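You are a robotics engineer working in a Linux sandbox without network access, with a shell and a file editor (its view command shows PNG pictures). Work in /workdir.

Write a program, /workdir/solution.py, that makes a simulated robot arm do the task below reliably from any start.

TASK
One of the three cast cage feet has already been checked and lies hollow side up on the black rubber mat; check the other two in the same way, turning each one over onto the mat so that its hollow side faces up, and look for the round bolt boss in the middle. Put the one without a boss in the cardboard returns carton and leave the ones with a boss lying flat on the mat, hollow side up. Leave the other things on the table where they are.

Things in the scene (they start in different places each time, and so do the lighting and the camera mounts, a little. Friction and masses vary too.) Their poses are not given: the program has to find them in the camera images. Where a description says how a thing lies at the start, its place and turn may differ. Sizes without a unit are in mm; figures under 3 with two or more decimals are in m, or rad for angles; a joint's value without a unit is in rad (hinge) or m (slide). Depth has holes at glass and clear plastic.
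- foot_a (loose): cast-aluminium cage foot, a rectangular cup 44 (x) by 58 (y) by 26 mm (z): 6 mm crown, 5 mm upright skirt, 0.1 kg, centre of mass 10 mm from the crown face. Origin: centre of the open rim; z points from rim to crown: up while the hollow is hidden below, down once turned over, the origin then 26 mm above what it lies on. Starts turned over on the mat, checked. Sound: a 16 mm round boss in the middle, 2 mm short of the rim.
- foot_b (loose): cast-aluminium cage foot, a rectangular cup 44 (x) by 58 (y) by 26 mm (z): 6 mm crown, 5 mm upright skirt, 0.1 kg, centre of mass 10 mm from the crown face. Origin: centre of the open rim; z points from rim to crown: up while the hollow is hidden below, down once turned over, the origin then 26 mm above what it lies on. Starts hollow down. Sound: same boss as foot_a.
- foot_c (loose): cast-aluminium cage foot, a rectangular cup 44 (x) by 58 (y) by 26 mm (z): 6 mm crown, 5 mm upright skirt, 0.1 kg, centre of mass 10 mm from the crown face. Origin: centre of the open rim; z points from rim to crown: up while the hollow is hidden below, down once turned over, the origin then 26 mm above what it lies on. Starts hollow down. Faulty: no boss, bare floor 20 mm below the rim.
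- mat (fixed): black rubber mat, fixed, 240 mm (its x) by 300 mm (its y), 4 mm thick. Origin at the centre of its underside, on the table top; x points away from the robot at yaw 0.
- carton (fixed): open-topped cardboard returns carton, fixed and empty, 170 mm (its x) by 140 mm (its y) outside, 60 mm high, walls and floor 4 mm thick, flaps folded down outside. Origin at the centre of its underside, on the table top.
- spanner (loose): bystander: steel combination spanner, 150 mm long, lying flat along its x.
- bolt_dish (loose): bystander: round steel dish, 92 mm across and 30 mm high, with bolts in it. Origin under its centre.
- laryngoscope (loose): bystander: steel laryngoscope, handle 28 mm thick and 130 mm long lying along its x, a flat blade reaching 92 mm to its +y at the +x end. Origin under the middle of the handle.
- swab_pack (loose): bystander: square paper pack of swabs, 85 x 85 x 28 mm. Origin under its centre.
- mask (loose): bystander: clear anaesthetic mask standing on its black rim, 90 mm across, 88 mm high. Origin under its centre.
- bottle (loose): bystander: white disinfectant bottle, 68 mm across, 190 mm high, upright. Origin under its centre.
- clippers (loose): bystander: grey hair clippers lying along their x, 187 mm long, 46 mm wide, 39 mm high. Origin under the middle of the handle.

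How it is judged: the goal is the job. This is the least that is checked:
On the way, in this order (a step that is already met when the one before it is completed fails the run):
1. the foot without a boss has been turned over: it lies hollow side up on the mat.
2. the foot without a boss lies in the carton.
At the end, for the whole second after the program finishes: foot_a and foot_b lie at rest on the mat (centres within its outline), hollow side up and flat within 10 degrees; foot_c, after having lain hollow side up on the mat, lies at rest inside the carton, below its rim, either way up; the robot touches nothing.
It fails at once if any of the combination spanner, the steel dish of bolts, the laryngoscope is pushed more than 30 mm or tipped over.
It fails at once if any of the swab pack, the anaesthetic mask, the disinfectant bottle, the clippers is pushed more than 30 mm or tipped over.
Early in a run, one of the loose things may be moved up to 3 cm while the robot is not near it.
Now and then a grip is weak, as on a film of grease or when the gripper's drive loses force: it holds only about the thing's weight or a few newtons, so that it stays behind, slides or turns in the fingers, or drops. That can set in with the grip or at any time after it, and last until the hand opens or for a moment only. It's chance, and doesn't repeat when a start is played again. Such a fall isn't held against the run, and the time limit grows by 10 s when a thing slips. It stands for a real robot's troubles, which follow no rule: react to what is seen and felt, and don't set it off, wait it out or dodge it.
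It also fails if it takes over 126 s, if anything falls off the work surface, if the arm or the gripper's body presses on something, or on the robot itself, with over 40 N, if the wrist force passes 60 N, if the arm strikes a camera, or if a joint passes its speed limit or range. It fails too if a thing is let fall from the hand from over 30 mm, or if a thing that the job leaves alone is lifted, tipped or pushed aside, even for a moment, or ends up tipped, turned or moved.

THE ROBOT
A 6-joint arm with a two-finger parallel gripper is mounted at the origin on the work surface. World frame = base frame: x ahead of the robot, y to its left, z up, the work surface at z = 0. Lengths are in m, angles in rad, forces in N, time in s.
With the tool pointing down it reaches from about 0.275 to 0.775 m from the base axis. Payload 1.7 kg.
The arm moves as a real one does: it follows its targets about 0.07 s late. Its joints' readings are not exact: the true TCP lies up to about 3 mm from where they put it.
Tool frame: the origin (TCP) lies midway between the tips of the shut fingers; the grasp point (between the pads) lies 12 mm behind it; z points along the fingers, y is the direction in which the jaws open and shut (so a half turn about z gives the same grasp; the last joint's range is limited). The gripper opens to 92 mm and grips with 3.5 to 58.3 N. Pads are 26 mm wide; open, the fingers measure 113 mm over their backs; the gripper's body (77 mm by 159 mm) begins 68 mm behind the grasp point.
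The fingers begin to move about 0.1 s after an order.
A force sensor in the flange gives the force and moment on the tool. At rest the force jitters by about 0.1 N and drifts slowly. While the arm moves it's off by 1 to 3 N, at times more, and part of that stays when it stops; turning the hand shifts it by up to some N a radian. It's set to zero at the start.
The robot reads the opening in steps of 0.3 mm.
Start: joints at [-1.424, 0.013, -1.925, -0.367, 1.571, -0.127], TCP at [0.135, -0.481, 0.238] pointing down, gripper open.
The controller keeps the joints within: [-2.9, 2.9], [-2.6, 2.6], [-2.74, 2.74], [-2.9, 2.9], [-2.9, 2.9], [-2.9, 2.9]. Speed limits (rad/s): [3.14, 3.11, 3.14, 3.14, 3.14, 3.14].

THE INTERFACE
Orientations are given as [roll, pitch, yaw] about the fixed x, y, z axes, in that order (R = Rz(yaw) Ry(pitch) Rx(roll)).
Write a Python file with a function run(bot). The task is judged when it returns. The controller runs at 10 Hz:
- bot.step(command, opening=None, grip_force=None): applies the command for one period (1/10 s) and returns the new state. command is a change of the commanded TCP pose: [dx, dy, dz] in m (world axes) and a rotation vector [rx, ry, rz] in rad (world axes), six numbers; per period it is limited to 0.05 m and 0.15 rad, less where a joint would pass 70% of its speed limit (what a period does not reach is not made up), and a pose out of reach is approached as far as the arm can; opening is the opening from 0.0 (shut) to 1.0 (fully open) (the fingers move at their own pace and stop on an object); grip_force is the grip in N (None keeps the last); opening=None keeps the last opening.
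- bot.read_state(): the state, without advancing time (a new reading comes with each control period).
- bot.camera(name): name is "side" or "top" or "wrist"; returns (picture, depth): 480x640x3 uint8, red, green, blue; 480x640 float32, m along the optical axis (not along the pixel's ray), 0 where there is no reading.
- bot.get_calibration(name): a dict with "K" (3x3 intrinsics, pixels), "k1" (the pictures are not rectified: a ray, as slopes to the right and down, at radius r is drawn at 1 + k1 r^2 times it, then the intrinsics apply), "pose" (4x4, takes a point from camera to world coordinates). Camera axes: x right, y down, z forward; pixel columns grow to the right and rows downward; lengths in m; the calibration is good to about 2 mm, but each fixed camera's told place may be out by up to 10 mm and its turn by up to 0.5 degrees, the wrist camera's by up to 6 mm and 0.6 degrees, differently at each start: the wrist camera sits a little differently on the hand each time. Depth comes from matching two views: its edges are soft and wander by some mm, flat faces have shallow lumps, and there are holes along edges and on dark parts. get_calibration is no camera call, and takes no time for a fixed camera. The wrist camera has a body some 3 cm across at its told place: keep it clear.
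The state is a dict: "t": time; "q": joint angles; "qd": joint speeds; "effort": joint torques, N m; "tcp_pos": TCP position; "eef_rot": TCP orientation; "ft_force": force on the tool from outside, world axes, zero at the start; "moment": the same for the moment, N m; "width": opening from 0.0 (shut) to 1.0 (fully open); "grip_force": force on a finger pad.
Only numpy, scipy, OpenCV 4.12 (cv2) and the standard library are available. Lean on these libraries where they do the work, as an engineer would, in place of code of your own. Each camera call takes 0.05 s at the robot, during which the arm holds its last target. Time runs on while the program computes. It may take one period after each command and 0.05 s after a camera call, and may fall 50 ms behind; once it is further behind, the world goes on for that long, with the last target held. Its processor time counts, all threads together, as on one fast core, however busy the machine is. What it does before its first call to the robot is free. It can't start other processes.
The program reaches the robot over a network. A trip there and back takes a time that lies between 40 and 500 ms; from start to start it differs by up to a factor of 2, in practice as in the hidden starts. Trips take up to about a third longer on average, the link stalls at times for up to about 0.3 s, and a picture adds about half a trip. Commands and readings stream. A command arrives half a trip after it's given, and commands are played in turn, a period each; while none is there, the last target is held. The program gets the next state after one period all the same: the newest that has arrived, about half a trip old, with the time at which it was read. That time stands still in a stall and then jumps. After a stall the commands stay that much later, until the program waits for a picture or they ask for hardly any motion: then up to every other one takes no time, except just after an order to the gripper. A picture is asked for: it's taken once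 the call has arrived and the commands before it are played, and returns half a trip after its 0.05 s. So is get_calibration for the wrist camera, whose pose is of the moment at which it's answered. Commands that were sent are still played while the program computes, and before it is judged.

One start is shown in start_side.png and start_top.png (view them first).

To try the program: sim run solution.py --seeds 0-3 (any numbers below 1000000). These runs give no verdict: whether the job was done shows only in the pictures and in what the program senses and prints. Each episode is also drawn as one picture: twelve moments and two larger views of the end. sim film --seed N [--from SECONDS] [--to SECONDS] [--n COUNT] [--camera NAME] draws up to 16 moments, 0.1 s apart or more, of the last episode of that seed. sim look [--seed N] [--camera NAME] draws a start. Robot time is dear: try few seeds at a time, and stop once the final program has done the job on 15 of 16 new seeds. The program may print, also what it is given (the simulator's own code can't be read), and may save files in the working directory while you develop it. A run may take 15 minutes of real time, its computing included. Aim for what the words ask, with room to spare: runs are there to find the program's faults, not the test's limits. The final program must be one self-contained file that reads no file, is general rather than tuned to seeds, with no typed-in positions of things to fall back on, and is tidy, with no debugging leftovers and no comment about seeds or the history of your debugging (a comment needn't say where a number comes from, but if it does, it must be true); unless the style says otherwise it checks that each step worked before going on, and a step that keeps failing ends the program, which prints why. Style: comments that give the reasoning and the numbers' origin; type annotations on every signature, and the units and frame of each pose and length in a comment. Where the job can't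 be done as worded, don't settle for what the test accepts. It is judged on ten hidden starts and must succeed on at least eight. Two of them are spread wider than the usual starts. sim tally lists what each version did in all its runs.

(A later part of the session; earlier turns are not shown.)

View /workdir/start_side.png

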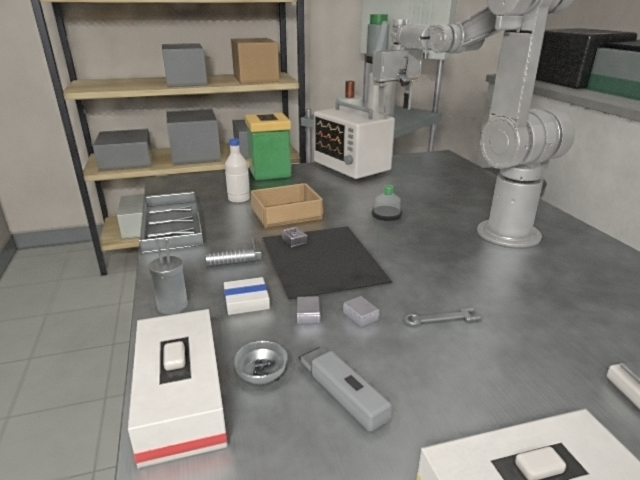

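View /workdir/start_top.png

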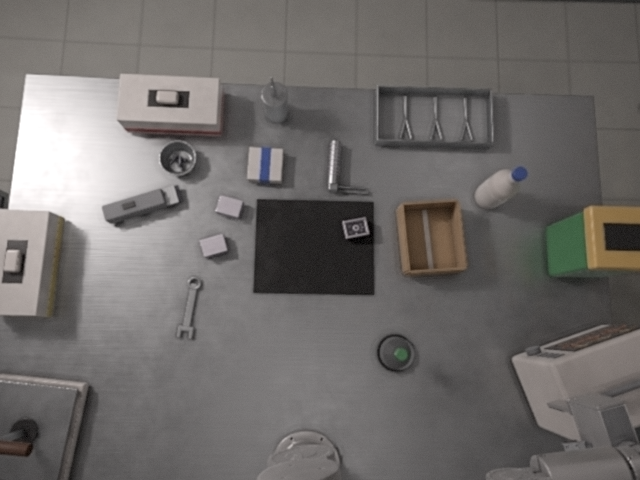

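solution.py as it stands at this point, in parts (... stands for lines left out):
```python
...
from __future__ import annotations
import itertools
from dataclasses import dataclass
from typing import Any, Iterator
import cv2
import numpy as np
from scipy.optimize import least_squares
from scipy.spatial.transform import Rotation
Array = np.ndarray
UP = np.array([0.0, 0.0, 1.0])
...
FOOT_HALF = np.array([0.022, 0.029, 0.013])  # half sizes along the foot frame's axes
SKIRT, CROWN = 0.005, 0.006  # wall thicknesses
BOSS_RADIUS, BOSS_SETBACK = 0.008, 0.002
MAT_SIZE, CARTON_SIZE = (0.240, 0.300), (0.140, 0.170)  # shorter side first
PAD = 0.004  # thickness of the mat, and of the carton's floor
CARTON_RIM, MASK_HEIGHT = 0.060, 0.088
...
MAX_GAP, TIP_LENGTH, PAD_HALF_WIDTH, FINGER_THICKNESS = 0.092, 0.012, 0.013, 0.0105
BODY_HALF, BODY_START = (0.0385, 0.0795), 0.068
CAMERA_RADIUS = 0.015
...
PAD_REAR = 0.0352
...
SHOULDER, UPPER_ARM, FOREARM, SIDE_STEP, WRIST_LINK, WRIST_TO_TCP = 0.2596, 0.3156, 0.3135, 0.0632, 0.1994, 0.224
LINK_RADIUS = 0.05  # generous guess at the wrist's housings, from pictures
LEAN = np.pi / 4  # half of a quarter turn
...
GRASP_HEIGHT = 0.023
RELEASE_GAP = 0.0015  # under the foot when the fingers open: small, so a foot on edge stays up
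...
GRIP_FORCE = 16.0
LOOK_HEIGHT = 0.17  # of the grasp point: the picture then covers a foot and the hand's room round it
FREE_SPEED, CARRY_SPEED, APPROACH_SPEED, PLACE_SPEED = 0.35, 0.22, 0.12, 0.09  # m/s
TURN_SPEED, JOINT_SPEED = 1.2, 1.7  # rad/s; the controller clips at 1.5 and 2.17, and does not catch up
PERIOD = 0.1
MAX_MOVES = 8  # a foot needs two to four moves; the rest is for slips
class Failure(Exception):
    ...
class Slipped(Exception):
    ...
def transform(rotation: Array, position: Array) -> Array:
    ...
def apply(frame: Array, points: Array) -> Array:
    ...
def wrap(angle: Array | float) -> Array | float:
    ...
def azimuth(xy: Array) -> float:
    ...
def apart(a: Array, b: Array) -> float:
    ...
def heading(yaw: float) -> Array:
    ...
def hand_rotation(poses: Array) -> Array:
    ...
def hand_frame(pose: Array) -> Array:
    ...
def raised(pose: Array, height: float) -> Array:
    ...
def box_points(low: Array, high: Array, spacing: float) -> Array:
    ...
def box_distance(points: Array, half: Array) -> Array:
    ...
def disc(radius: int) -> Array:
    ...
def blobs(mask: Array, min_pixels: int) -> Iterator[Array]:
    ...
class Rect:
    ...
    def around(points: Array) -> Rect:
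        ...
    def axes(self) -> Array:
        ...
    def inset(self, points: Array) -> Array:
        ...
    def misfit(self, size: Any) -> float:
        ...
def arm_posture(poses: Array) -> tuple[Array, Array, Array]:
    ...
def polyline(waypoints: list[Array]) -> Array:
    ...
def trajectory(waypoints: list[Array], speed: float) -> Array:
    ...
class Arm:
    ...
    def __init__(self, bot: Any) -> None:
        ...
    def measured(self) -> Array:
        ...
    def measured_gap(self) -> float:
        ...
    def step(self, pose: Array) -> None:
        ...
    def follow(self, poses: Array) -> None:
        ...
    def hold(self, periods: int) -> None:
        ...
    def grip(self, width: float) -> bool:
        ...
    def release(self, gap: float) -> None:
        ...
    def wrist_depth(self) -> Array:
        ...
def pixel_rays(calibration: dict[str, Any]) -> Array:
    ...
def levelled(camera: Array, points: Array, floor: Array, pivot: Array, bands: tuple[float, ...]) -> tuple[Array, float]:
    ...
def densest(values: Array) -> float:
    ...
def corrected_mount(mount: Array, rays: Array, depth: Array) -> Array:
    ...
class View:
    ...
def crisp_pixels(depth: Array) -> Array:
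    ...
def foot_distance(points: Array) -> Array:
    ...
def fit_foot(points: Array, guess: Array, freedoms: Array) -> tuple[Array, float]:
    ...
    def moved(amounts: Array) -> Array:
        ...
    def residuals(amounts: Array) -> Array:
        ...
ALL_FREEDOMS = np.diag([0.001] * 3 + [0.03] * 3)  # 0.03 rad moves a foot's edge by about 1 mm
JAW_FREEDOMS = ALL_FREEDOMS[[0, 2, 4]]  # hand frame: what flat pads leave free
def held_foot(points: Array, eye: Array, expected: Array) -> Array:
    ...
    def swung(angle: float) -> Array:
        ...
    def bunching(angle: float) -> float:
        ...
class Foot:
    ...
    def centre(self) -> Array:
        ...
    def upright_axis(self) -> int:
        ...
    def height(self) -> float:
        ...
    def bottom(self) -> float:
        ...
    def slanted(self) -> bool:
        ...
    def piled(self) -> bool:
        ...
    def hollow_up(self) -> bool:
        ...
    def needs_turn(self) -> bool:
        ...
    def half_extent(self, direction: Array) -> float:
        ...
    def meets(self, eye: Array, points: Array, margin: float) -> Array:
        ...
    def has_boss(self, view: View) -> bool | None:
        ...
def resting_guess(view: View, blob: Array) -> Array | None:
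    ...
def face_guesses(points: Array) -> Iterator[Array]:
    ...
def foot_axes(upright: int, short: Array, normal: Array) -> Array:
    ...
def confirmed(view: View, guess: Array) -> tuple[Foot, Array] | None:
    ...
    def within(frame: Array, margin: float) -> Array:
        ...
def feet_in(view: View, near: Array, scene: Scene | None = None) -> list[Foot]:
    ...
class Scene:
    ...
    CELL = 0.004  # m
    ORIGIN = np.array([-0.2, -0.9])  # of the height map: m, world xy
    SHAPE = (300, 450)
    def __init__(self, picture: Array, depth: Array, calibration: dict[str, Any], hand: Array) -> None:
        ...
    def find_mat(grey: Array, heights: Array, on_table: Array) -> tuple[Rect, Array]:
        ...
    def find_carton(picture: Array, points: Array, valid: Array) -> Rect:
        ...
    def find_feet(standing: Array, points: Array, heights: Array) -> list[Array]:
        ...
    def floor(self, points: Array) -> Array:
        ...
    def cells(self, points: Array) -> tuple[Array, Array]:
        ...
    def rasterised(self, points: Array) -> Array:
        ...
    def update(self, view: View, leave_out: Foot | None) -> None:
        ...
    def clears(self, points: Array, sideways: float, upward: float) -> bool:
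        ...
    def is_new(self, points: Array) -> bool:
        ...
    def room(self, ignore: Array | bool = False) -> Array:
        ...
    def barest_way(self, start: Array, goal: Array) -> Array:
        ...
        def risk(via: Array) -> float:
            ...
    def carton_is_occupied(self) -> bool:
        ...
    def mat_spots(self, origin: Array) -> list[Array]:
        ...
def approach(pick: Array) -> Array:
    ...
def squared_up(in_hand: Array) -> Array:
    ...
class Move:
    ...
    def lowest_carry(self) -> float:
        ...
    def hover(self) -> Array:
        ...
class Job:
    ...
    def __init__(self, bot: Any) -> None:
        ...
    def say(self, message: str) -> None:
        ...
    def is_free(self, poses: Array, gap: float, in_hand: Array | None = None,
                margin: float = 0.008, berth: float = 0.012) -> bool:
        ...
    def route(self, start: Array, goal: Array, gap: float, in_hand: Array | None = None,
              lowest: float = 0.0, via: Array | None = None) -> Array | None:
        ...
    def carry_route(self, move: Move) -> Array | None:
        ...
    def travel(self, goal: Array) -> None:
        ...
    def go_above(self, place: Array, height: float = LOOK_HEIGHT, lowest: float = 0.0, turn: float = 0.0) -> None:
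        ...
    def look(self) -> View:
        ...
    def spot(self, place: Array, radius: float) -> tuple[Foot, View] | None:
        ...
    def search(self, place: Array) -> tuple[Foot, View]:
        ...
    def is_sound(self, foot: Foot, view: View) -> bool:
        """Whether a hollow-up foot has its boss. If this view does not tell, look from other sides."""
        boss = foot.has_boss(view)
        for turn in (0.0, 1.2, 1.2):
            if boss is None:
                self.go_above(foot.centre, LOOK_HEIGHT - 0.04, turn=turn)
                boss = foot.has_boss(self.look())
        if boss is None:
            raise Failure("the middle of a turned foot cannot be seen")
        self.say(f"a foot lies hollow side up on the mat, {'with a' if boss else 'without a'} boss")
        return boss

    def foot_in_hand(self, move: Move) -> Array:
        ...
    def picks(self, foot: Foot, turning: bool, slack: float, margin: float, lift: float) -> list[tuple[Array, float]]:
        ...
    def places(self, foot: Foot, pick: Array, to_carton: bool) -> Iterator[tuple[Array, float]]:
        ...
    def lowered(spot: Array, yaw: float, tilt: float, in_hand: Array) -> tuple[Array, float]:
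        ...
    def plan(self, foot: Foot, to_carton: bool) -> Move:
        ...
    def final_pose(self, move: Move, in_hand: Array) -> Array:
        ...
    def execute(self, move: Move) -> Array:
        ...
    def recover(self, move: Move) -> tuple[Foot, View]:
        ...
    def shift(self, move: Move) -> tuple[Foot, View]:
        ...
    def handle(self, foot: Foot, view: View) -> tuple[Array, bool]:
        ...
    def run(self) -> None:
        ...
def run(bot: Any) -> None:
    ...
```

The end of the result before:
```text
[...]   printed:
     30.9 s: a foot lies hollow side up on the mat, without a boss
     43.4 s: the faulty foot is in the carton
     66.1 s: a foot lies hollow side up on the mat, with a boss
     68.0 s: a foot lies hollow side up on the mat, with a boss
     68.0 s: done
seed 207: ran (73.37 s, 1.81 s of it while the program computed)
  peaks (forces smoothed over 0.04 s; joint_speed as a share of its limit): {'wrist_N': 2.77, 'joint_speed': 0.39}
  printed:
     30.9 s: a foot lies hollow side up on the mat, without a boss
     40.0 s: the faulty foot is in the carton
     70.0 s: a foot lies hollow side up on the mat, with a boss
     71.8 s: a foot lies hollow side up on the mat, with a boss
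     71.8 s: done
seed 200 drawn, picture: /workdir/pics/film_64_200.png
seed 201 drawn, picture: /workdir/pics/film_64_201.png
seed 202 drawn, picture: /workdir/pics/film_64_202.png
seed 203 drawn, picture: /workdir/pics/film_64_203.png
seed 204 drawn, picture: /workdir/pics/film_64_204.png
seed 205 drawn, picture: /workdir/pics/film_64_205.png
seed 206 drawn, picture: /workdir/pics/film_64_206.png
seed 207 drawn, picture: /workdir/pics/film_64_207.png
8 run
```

```bash
cd /workdir; sim run solution.py --seeds 208-215 | grep -v 'a foot lies'; python3 - <<'E'
import cv2,glob,numpy as np
for name,ss in (('m.png',range(200,208)),('m2.png',range(208,216))):
    I=[cv2.imread(glob.glob(f'pics/film_*_{s}.png')[0])[675:] for s in ss]
    for i,s in zip(I,ss): cv2.putText(i,str(s),(10,60),0,1.2,(0,255,255),2)
    cv2.imwrite(name,np.vstack([np.hstack(I[k:k+2]) for k in range(0,8,2)]))
E
```

View /workdir/m.png

View /workdir/m2.png

```text
seed 208: ran (66.57 s, 1.69 s of it while the program computed)
  peaks (forces smoothed over 0.04 s; joint_speed as a share of its limit): {'wrist_N': 8.7, 'joint_speed': 0.47}
  printed:
     39.4 s: the faulty foot is in the carton
     65.0 s: done
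seed 209: ran (57.61 s, 1.63 s of it while the program computed)
  peaks (forces smoothed over 0.04 s; joint_speed as a share of its limit): {'wrist_N': 2.23, 'joint_speed': 0.5}
  printed:
     33.0 s: the faulty foot is in the carton
     56.1 s: done
seed 210: ran (56.68 s, 1.87 s of it while the program computed)
  peaks (forces smoothed over 0.04 s; joint_speed as a share of its limit): {'wrist_N': 6.28, 'joint_speed': 0.51}
  printed:
     52.9 s: the faulty foot is in the carton
     55.2 s: done
seed 211: ran (63.03 s, 1.72 s of it while the program computed)
  peaks (forces smoothed over 0.04 s; joint_speed as a share of its limit): {'wrist_N': 6.04, 'joint_speed': 0.54}
  printed:
     34.6 s: the faulty foot is in the carton
     61.4 s: done
seed 212: ran (61.55 s, 1.62 s of it while the program computed)
  peaks (forces smoothed over 0.04 s; joint_speed as a share of its limit): {'wrist_N': 2.26, 'joint_speed': 0.48}
  printed:
     33.3 s: the faulty foot is in the carton
     60.0 s: done
seed 213: ran (64.52 s, 1.73 s of it while the program computed)
  peaks (forces smoothed over 0.04 s; joint_speed as a share of its limit): {'wrist_N': 4.26, 'joint_speed': 0.42}
  printed:
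     32.4 s: the faulty foot is in the carton
     40.8 s: the fingers closed on nothing; looking for the foot
     63.0 s: done
seed 214: ran (61.18 s, 1.53 s of it while the program computed)
  peaks (forces smoothed over 0.04 s; joint_speed as a share of its limit): {'wrist_N': 2.47, 'joint_speed': 0.52}
  printed:
     34.2 s: the faulty foot is in the carton
     59.6 s: done
seed 215: ran (57.32 s, 1.52 s of it while the program computed)
  peaks (forces smoothed over 0.04 s; joint_speed as a share of its limit): {'wrist_N': 2.02, 'joint_speed': 0.48}
  printed:
     32.6 s: the faulty foot is in the carton
     55.8 s: done
seed 208 drawn, picture: /workdir/pics/film_72_208.png
seed 209 drawn, picture: /workdir/pics/film_72_209.png
seed 210 drawn, picture: /workdir/pics/film_72_210.png
seed 211 drawn, picture: /workdir/pics/film_72_211.png
seed 212 drawn, picture: /workdir/pics/film_72_212.png
seed 213 drawn, picture: /workdir/pics/film_72_213.png
seed 214 drawn, picture: /workdir/pics/film_72_214.png
seed 215 drawn, picture: /workdir/pics/film_72_215.png
8 run
```

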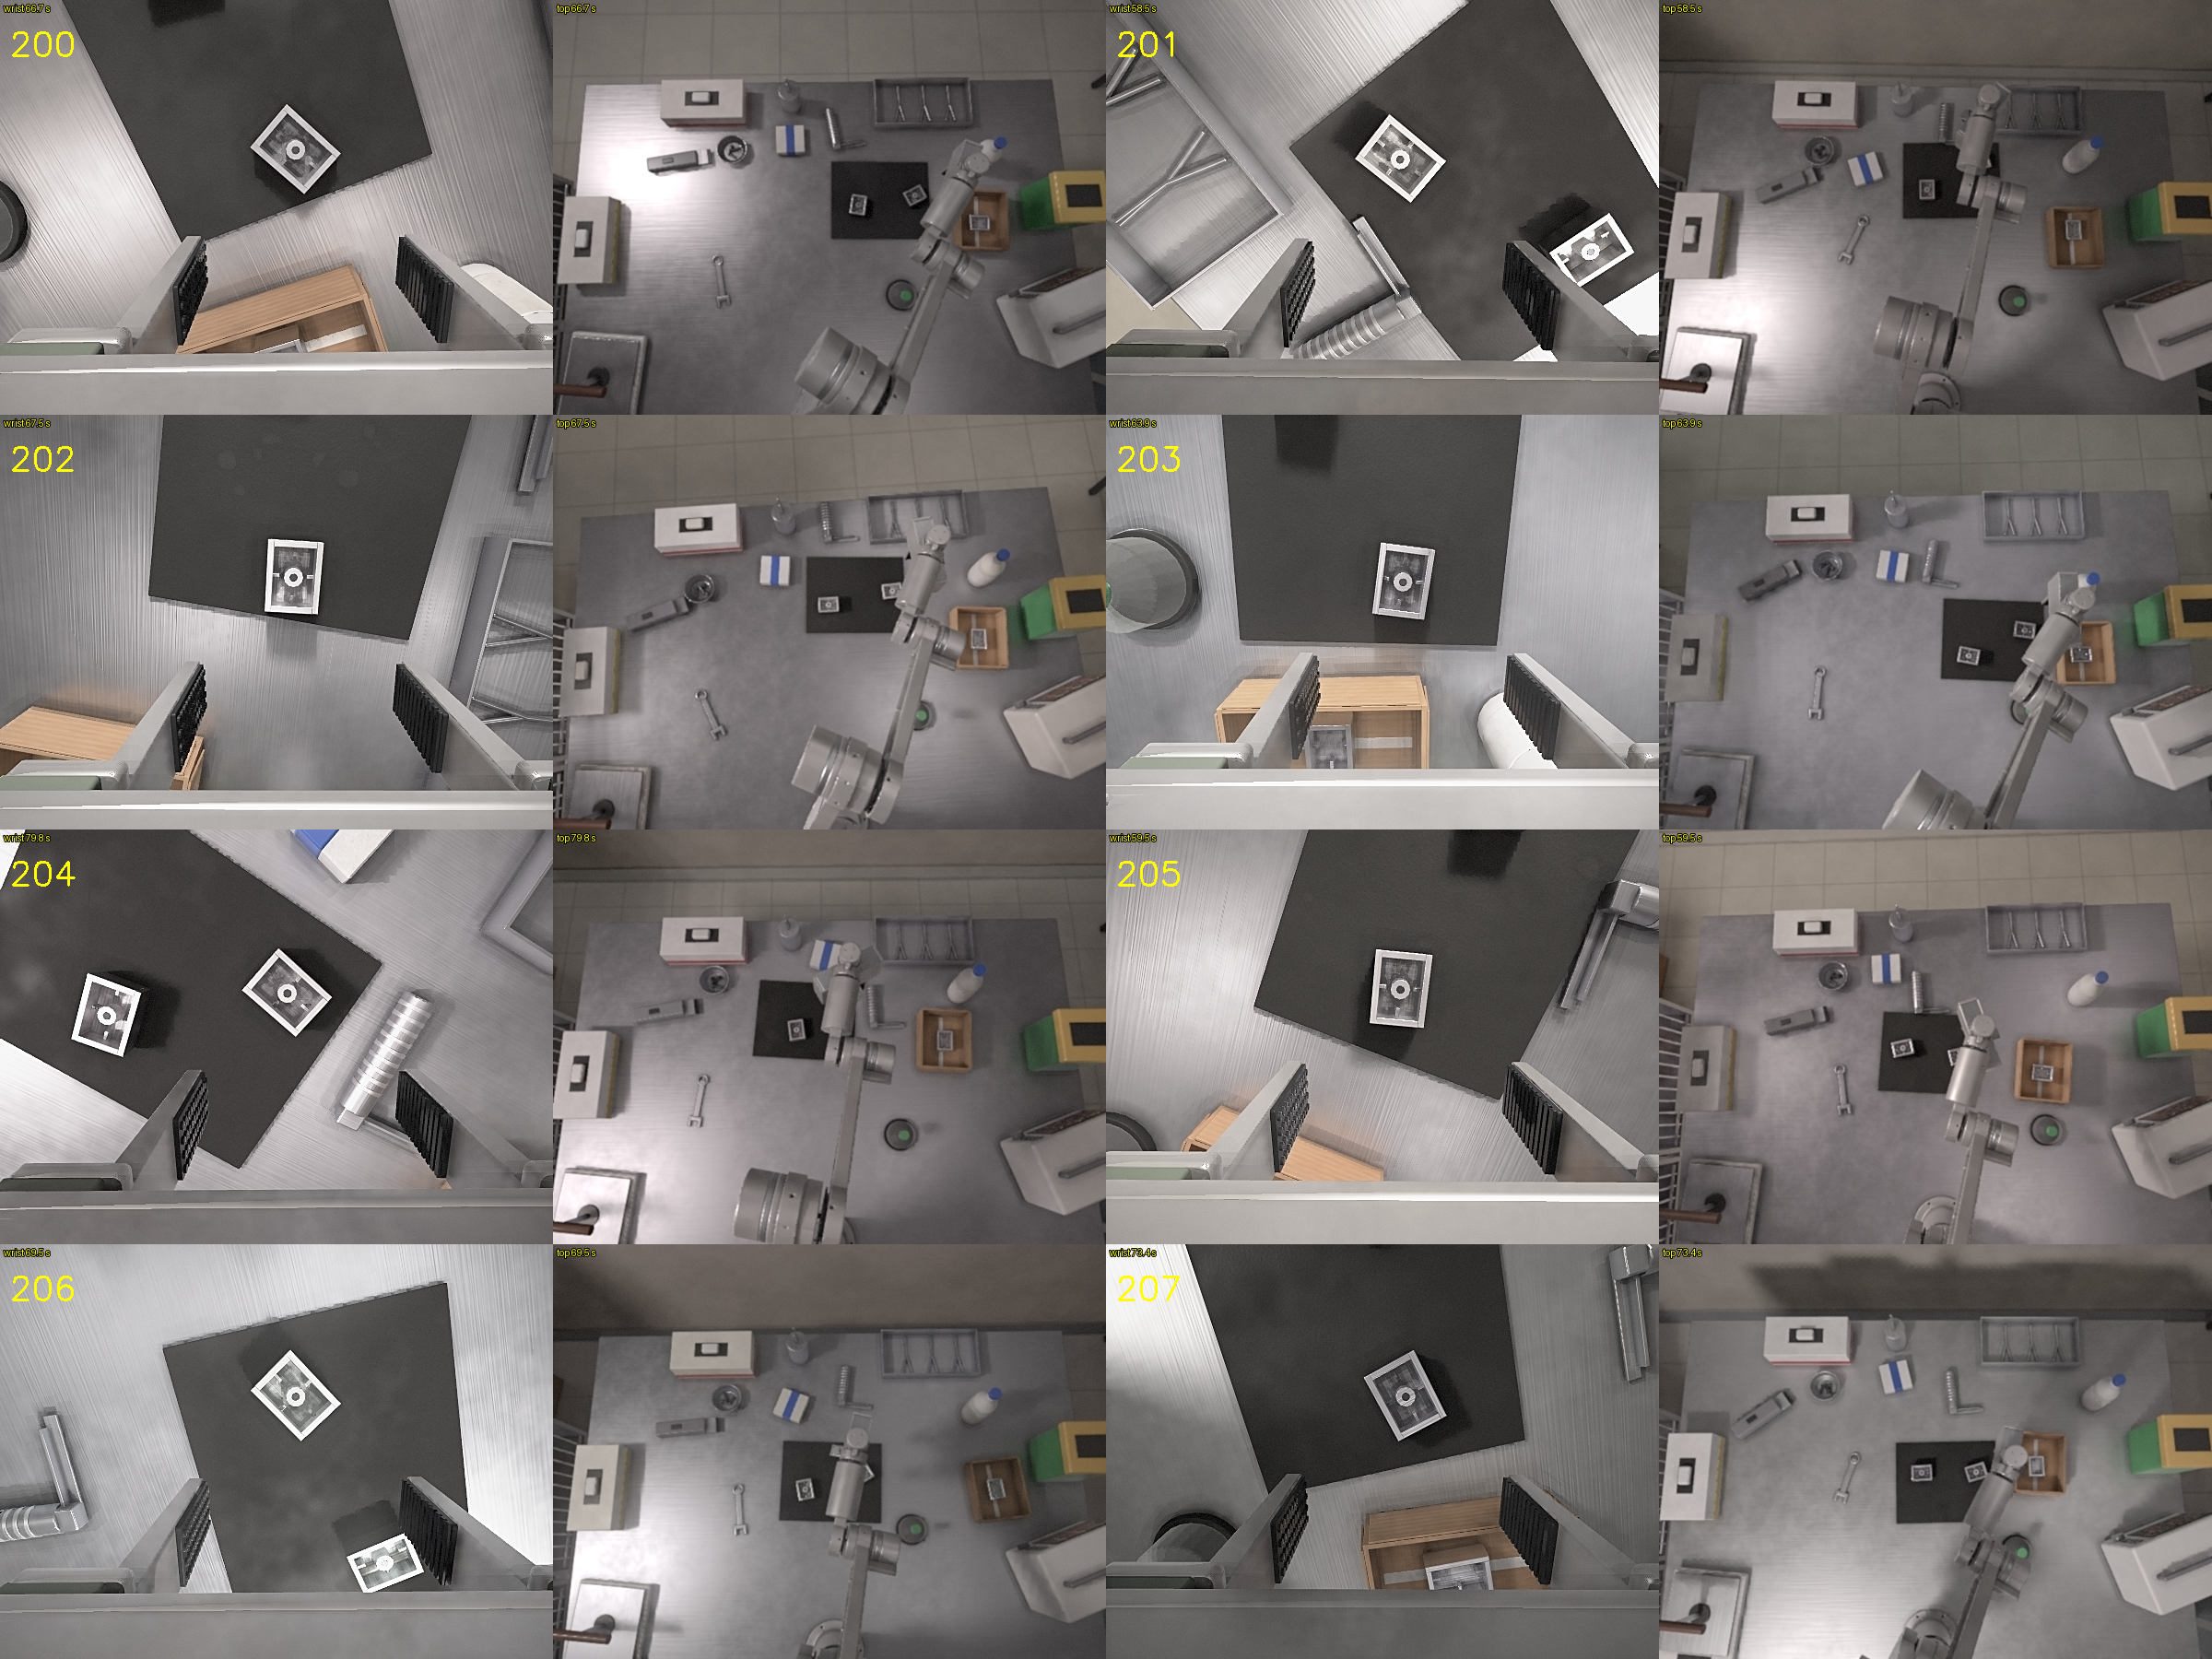

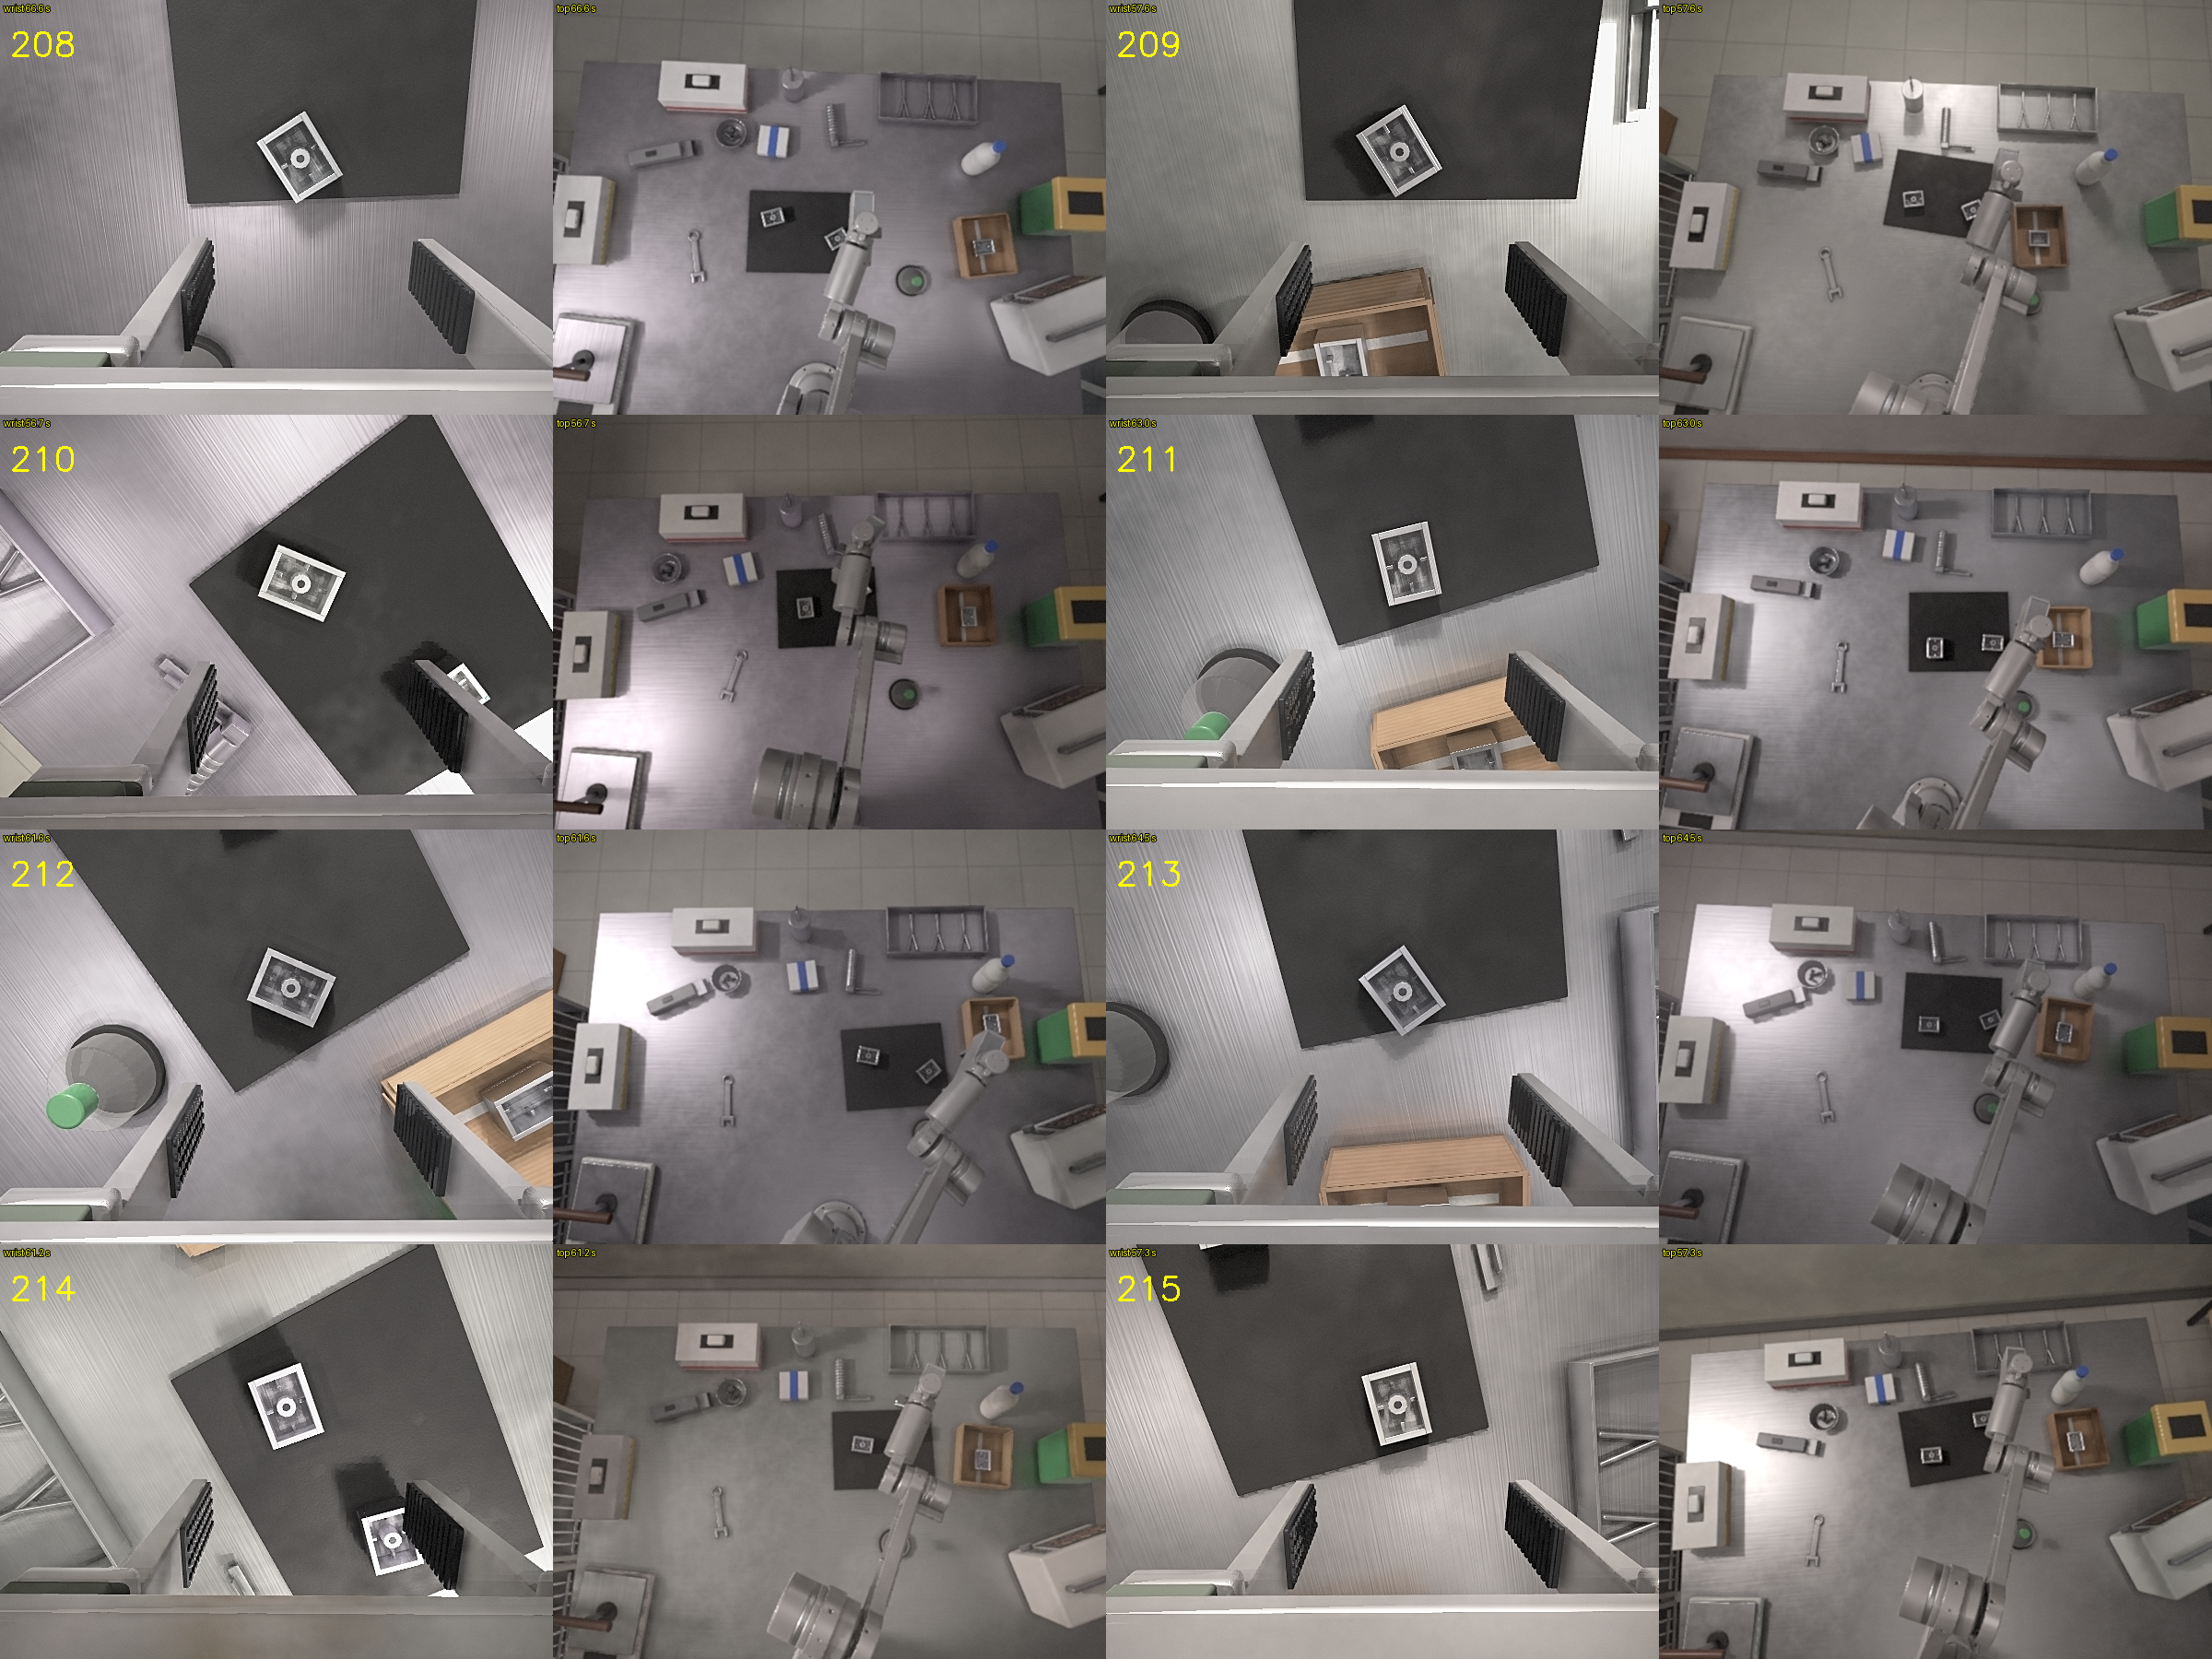

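```bash
cd /workdir; python3 - <<'E'
import cv2,glob,numpy as np,subprocess
out=[]
for s in range(200,216):
    p=subprocess.run(['sim','look','--seed',str(s),'--camera','top'],capture_output=True,text=True).stdout.split()[-1]
    e=cv2.imread(glob.glob(f'pics/film_*_{s}.png')[0],0)[675:,600:];a=cv2.resize(cv2.imread(p,0),e.shape[::-1],interpolation=cv2.INTER_AREA)
    v=np.dstack([e,e,a])[50:370,40:540].copy();cv2.putText(v,str(s),(5,25),0,.8,(0,255,255),2);out.append(v)
cv2.imwrite('m.png',np.vstack([np.hstack(out[k:k+4]) for k in range(0,16,4)]))
E
sim tally | tail -20; grep -n -i -E 'seed|debug|DBG|open\(' solution.py; sed -n 1,70p solution.py
```

View /workdir/m.png

```text
version 1, ex1.py: 1 runs, on seeds 0; peak wrist force 2 N, highest fall 0 mm, largest shift of a thing to be left alone 0 mm
version 2, ex2.py: 12 runs, on seeds 1-12; peak wrist force 0 N, highest fall 0 mm, largest shift of a thing to be left alone 0 mm
version 3, ex2.py: 12 runs, on seeds 1-12; peak wrist force 0 N, highest fall 0 mm, largest shift of a thing to be left alone 0 mm
version 4, dev.py: 1 runs, on seeds 0; peak wrist force 3 N, highest fall 0 mm, largest shift of a thing to be left alone 0 mm
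version 5, dev.py: 1 runs, on seeds 0; peak wrist force 19 N, highest fall 2 mm, largest shift of a thing to be left alone 0 mm
version 6, dev.py: 4 runs, on seeds 1-4; peak wrist force 7 N, highest fall 0 mm, largest shift of a thing to be left alone 0 mm
version 7, cal.py: 2 runs, on seeds 6-7; peak wrist force 2 N, highest fall 0 mm, largest shift of a thing to be left alone 0 mm
version 8, dev.py: 5 runs, on seeds 1,3-6; peak wrist force 7 N, highest fall 1 mm, largest shift of a thing to be left alone 0 mm
version 9, devi.py: 4 runs, on seeds 7-10; peak wrist force 28 N, highest fall 42 mm, largest shift of a thing to be left alone 0 mm
version 10, devi.py: 6 runs, on seeds 8-9,11-14; peak wrist force 26 N, highest fall 108 mm, largest shift of a thing to be left alone 3 mm
version 11, dev.py: 8 runs, on seeds 100-107; peak wrist force 8 N, highest fall 1 mm, largest shift of a thing to be left alone 0 mm
version 12, solution.py as it stands: 16 runs, on seeds 200-215; peak wrist force 9 N, highest fall 37 mm, largest shift of a thing to be left alone 0 mm
"""Turn two cage feet over onto the mat, and put the one without a boss in the carton.

The hand cannot get under a foot, so a foot is turned in two quarter turns: it is picked with the
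hand leaning 45 degrees one way and set down with the hand leaning 45 degrees the other way. Every
move is chosen from a fresh wrist picture of how the foot lies, so the same loop that does the job
also recovers from a foot that stayed behind, turned in the fingers or fell.

Conventions. Lengths are in m, angles in rad, forces in N, times in s. Positions are in the world
frame (= base frame, table top at z = 0) unless a comment says otherwise.
  transform: 4x4 matrix from the named frame to the world frame.
  hand pose: [x, y, z, yaw, tilt] of the grasp point, world frame. Yaw is the heading of the tool's
      x axis (the camera's side) and is not wrapped, as the last joint cannot turn full circle.
      Tilt is about the jaw axis: 0 points down, above 0 the hand leans towards the camera's side.
  hand frame: the tool frame moved to the grasp point.
  foot frame: the task's foot frame moved to the middle of the foot's box (z from rim to crown).
"""
from __future__ import annotations

import itertools
from dataclasses import dataclass
from typing import Any, Iterator

import cv2
import numpy as np
from scipy.optimize import least_squares
from scipy.spatial.transform import Rotation

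Array = np.ndarray
UP = np.array([0.0, 0.0, 1.0])

# The things, in m, from the task's description.
FOOT_HALF = np.array([0.022, 0.029, 0.013])  # half sizes along the foot frame's axes
SKIRT, CROWN = 0.005, 0.006  # wall thicknesses
BOSS_RADIUS, BOSS_SETBACK = 0.008, 0.002
MAT_SIZE, CARTON_SIZE = (0.240, 0.300), (0.140, 0.170)  # shorter side first
PAD = 0.004  # thickness of the mat, and of the carton's floor
CARTON_RIM, MASK_HEIGHT = 0.060, 0.088

# The hand, in m, from the task's description.
MAX_GAP, TIP_LENGTH, PAD_HALF_WIDTH, FINGER_THICKNESS = 0.092, 0.012, 0.013, 0.0105
BODY_HALF, BODY_START = (0.0385, 0.0795), 0.068
CAMERA_RADIUS = 0.015
# From the grasp point back to the pads' rear edge: measured in wrist pictures, against the table.
PAD_REAR = 0.0352
# The arm, in m: fitted to logged joint angles and tool poses, to better than 0.1 mm.
SHOULDER, UPPER_ARM, FOREARM, SIDE_STEP, WRIST_LINK, WRIST_TO_TCP = 0.2596, 0.3156, 0.3135, 0.0632, 0.1994, 0.224
LINK_RADIUS = 0.05  # generous guess at the wrist's housings, from pictures

LEAN = np.pi / 4  # half of a quarter turn
# Grasp point above the support. At 45 degrees a pad's corner hangs (12 + 13) mm * sin 45 = 17.7 mm
# below the grasp point; 23 mm leaves 5 mm, more than the 3 mm the joint readings can be out by.
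GRASP_HEIGHT = 0.023
RELEASE_GAP = 0.0015  # under the foot when the fingers open: small, so a foot on edge stays up
# A foot weighs 1 N. At 16 N a pad it is held well, yet if it meets the mat early it slides in the
# fingers (2 * 16 N at a friction of 1) long before the wrist's 60 N limit.
GRIP_FORCE = 16.0
LOOK_HEIGHT = 0.17  # of the grasp point: the picture then covers a foot and the hand's room round it
FREE_SPEED, CARRY_SPEED, APPROACH_SPEED, PLACE_SPEED = 0.35, 0.22, 0.12, 0.09  # m/s
TURN_SPEED, JOINT_SPEED = 1.2, 1.7  # rad/s; the controller clips at 1.5 and 2.17, and does not catch up
PERIOD = 0.1
MAX_MOVES = 8  # a foot needs two to four moves; the rest is for slips


class Failure(Exception):
    """A step cannot be done; the message says why."""


class Slipped(Exception):
    """The fingers no longer hold the foot."""
```

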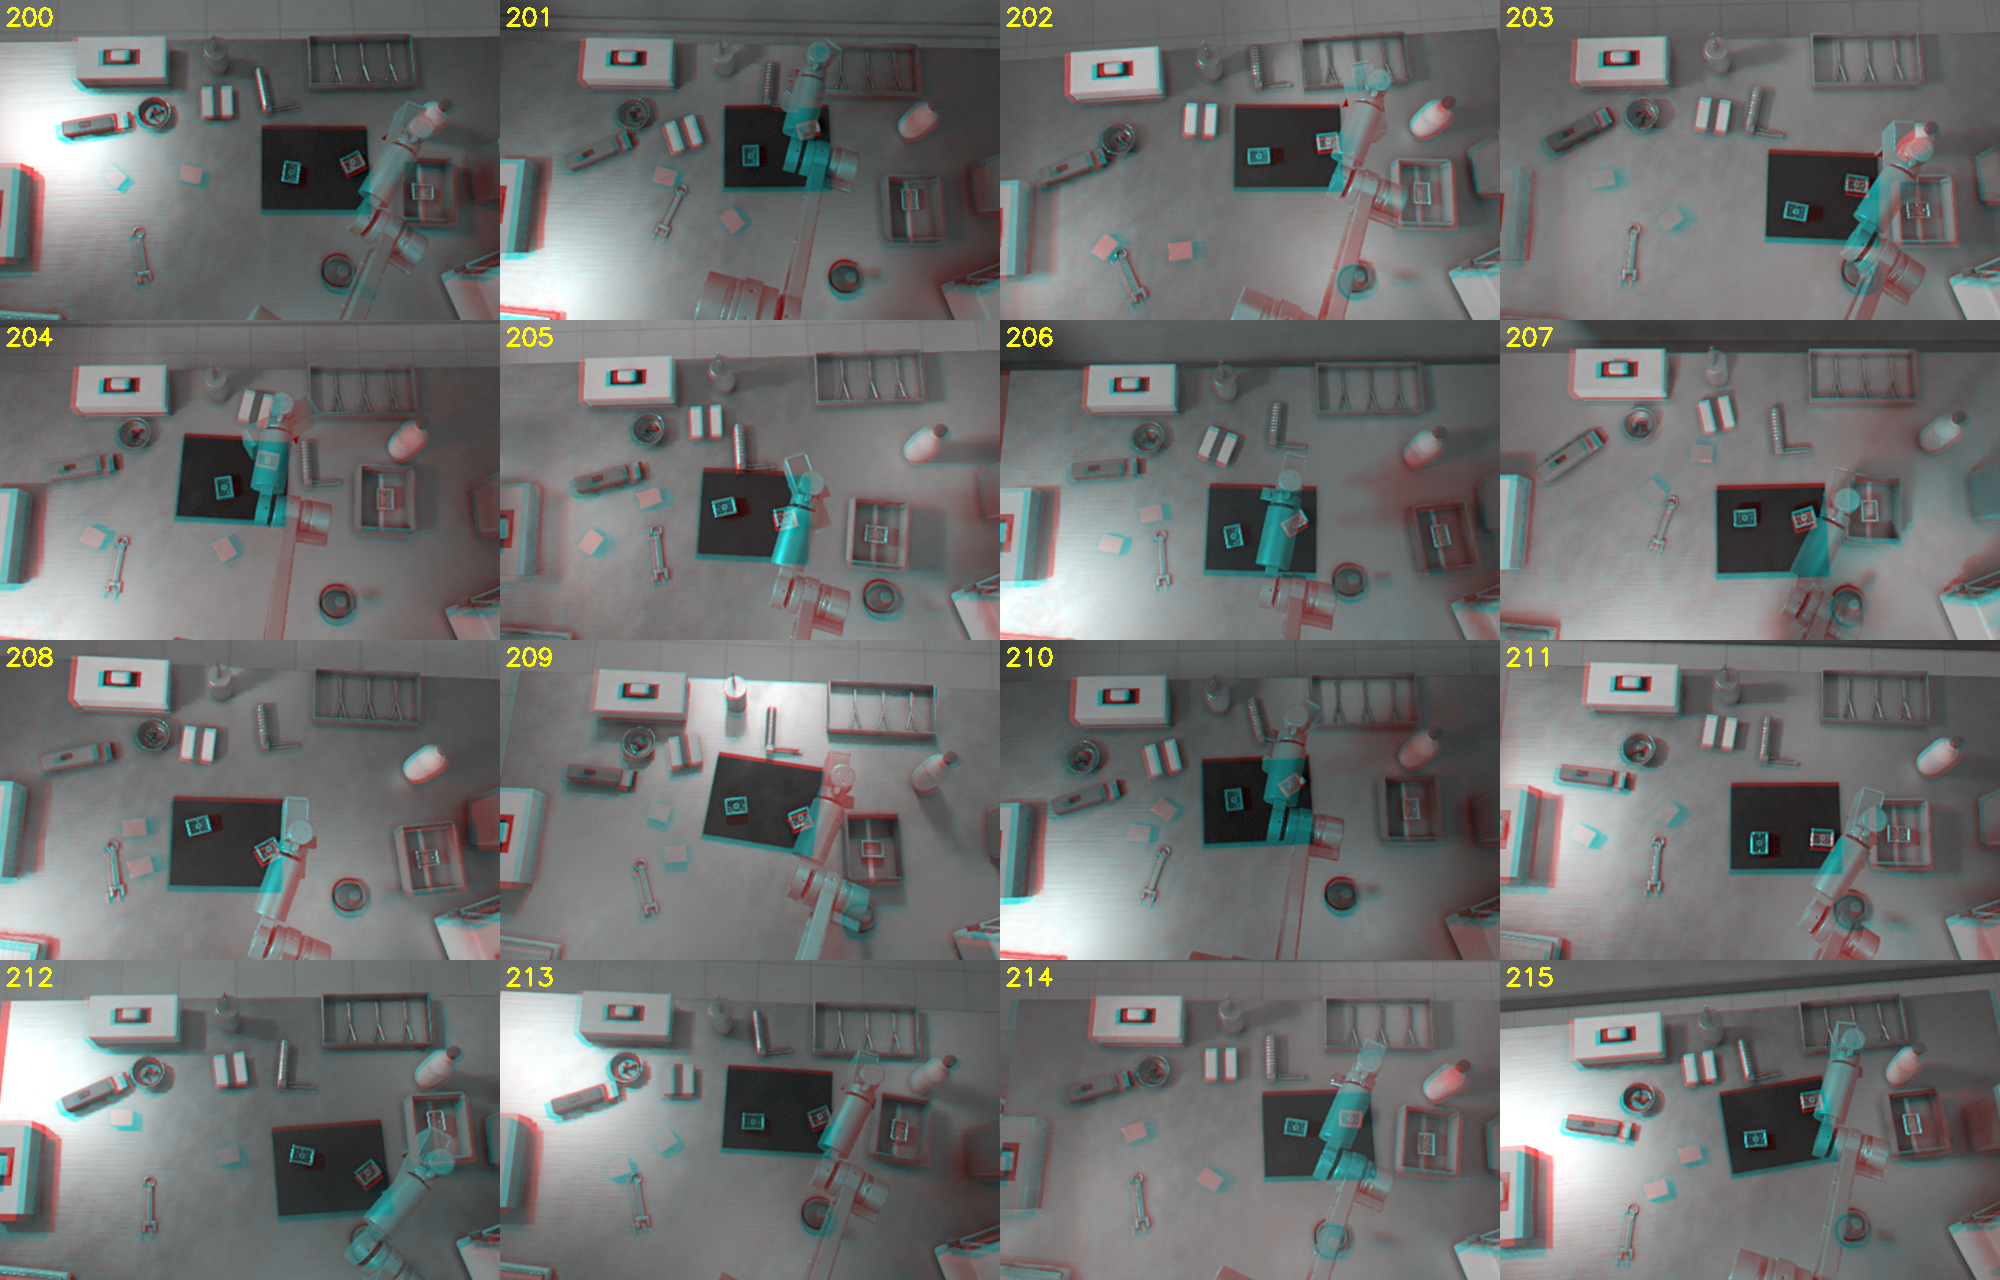

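```bash
cd /workdir; a=$(sim film --seed 200 --from 49.8 --to 52.6 --n 8 --camera wrist | awk '{print $NF}'); b=$(sim film --seed 204 --from 40.9 --to 43.7 --n 8 --camera wrist| awk '{print $NF}'); c=$(sim film --seed 213 --from 39.5 --to 42.3 --n 8 --camera wrist| awk '{print $NF}'); python3 -c "
import cv2,sys,numpy as np
cv2.imwrite('m.png',np.vstack([cv2.imread(f) for f in sys.argv[1:]]))" $a $b $c
```

View /workdir/m.png

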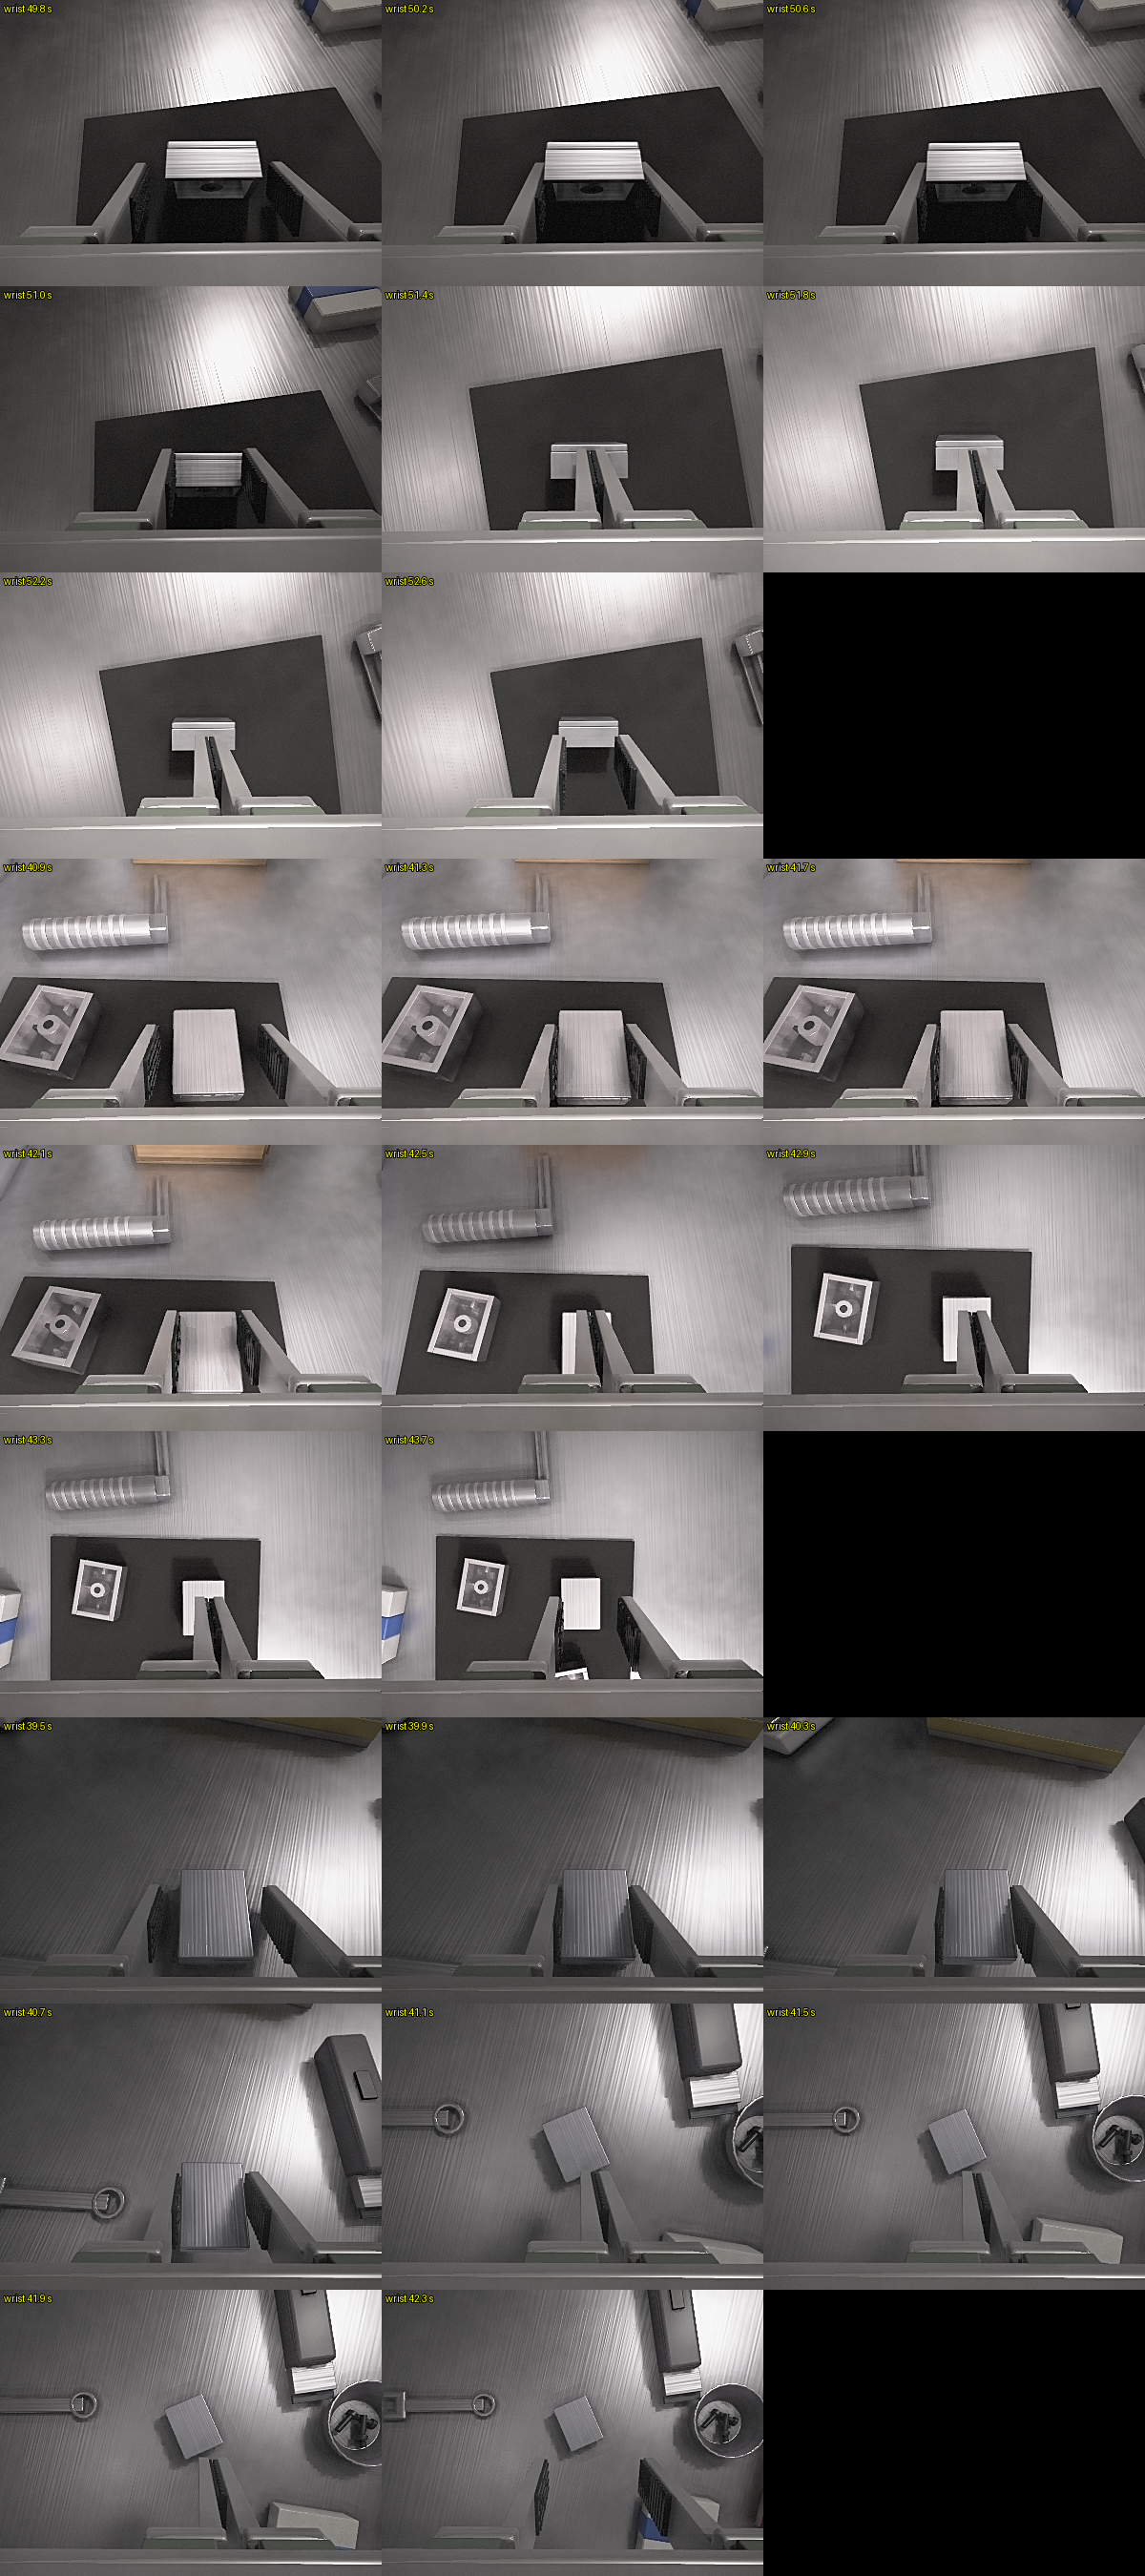

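```bash
cd /workdir; mkdir -p scratch; for f in *.py *.txt *.sh m.png m2.png d; do [ "$f" != solution.py ] && mv "$f" scratch/; done; rm -rf __pycache__; ls; sim tally | tail -1
```

```text
pics
scratch
solution.py
start_side.png
start_top.png
version 12, solution.py as it stands: 16 runs, on seeds 200-215; peak wrist force 9 N, highest fall 37 mm, largest shift of a thing to be left alone 0 mm
```

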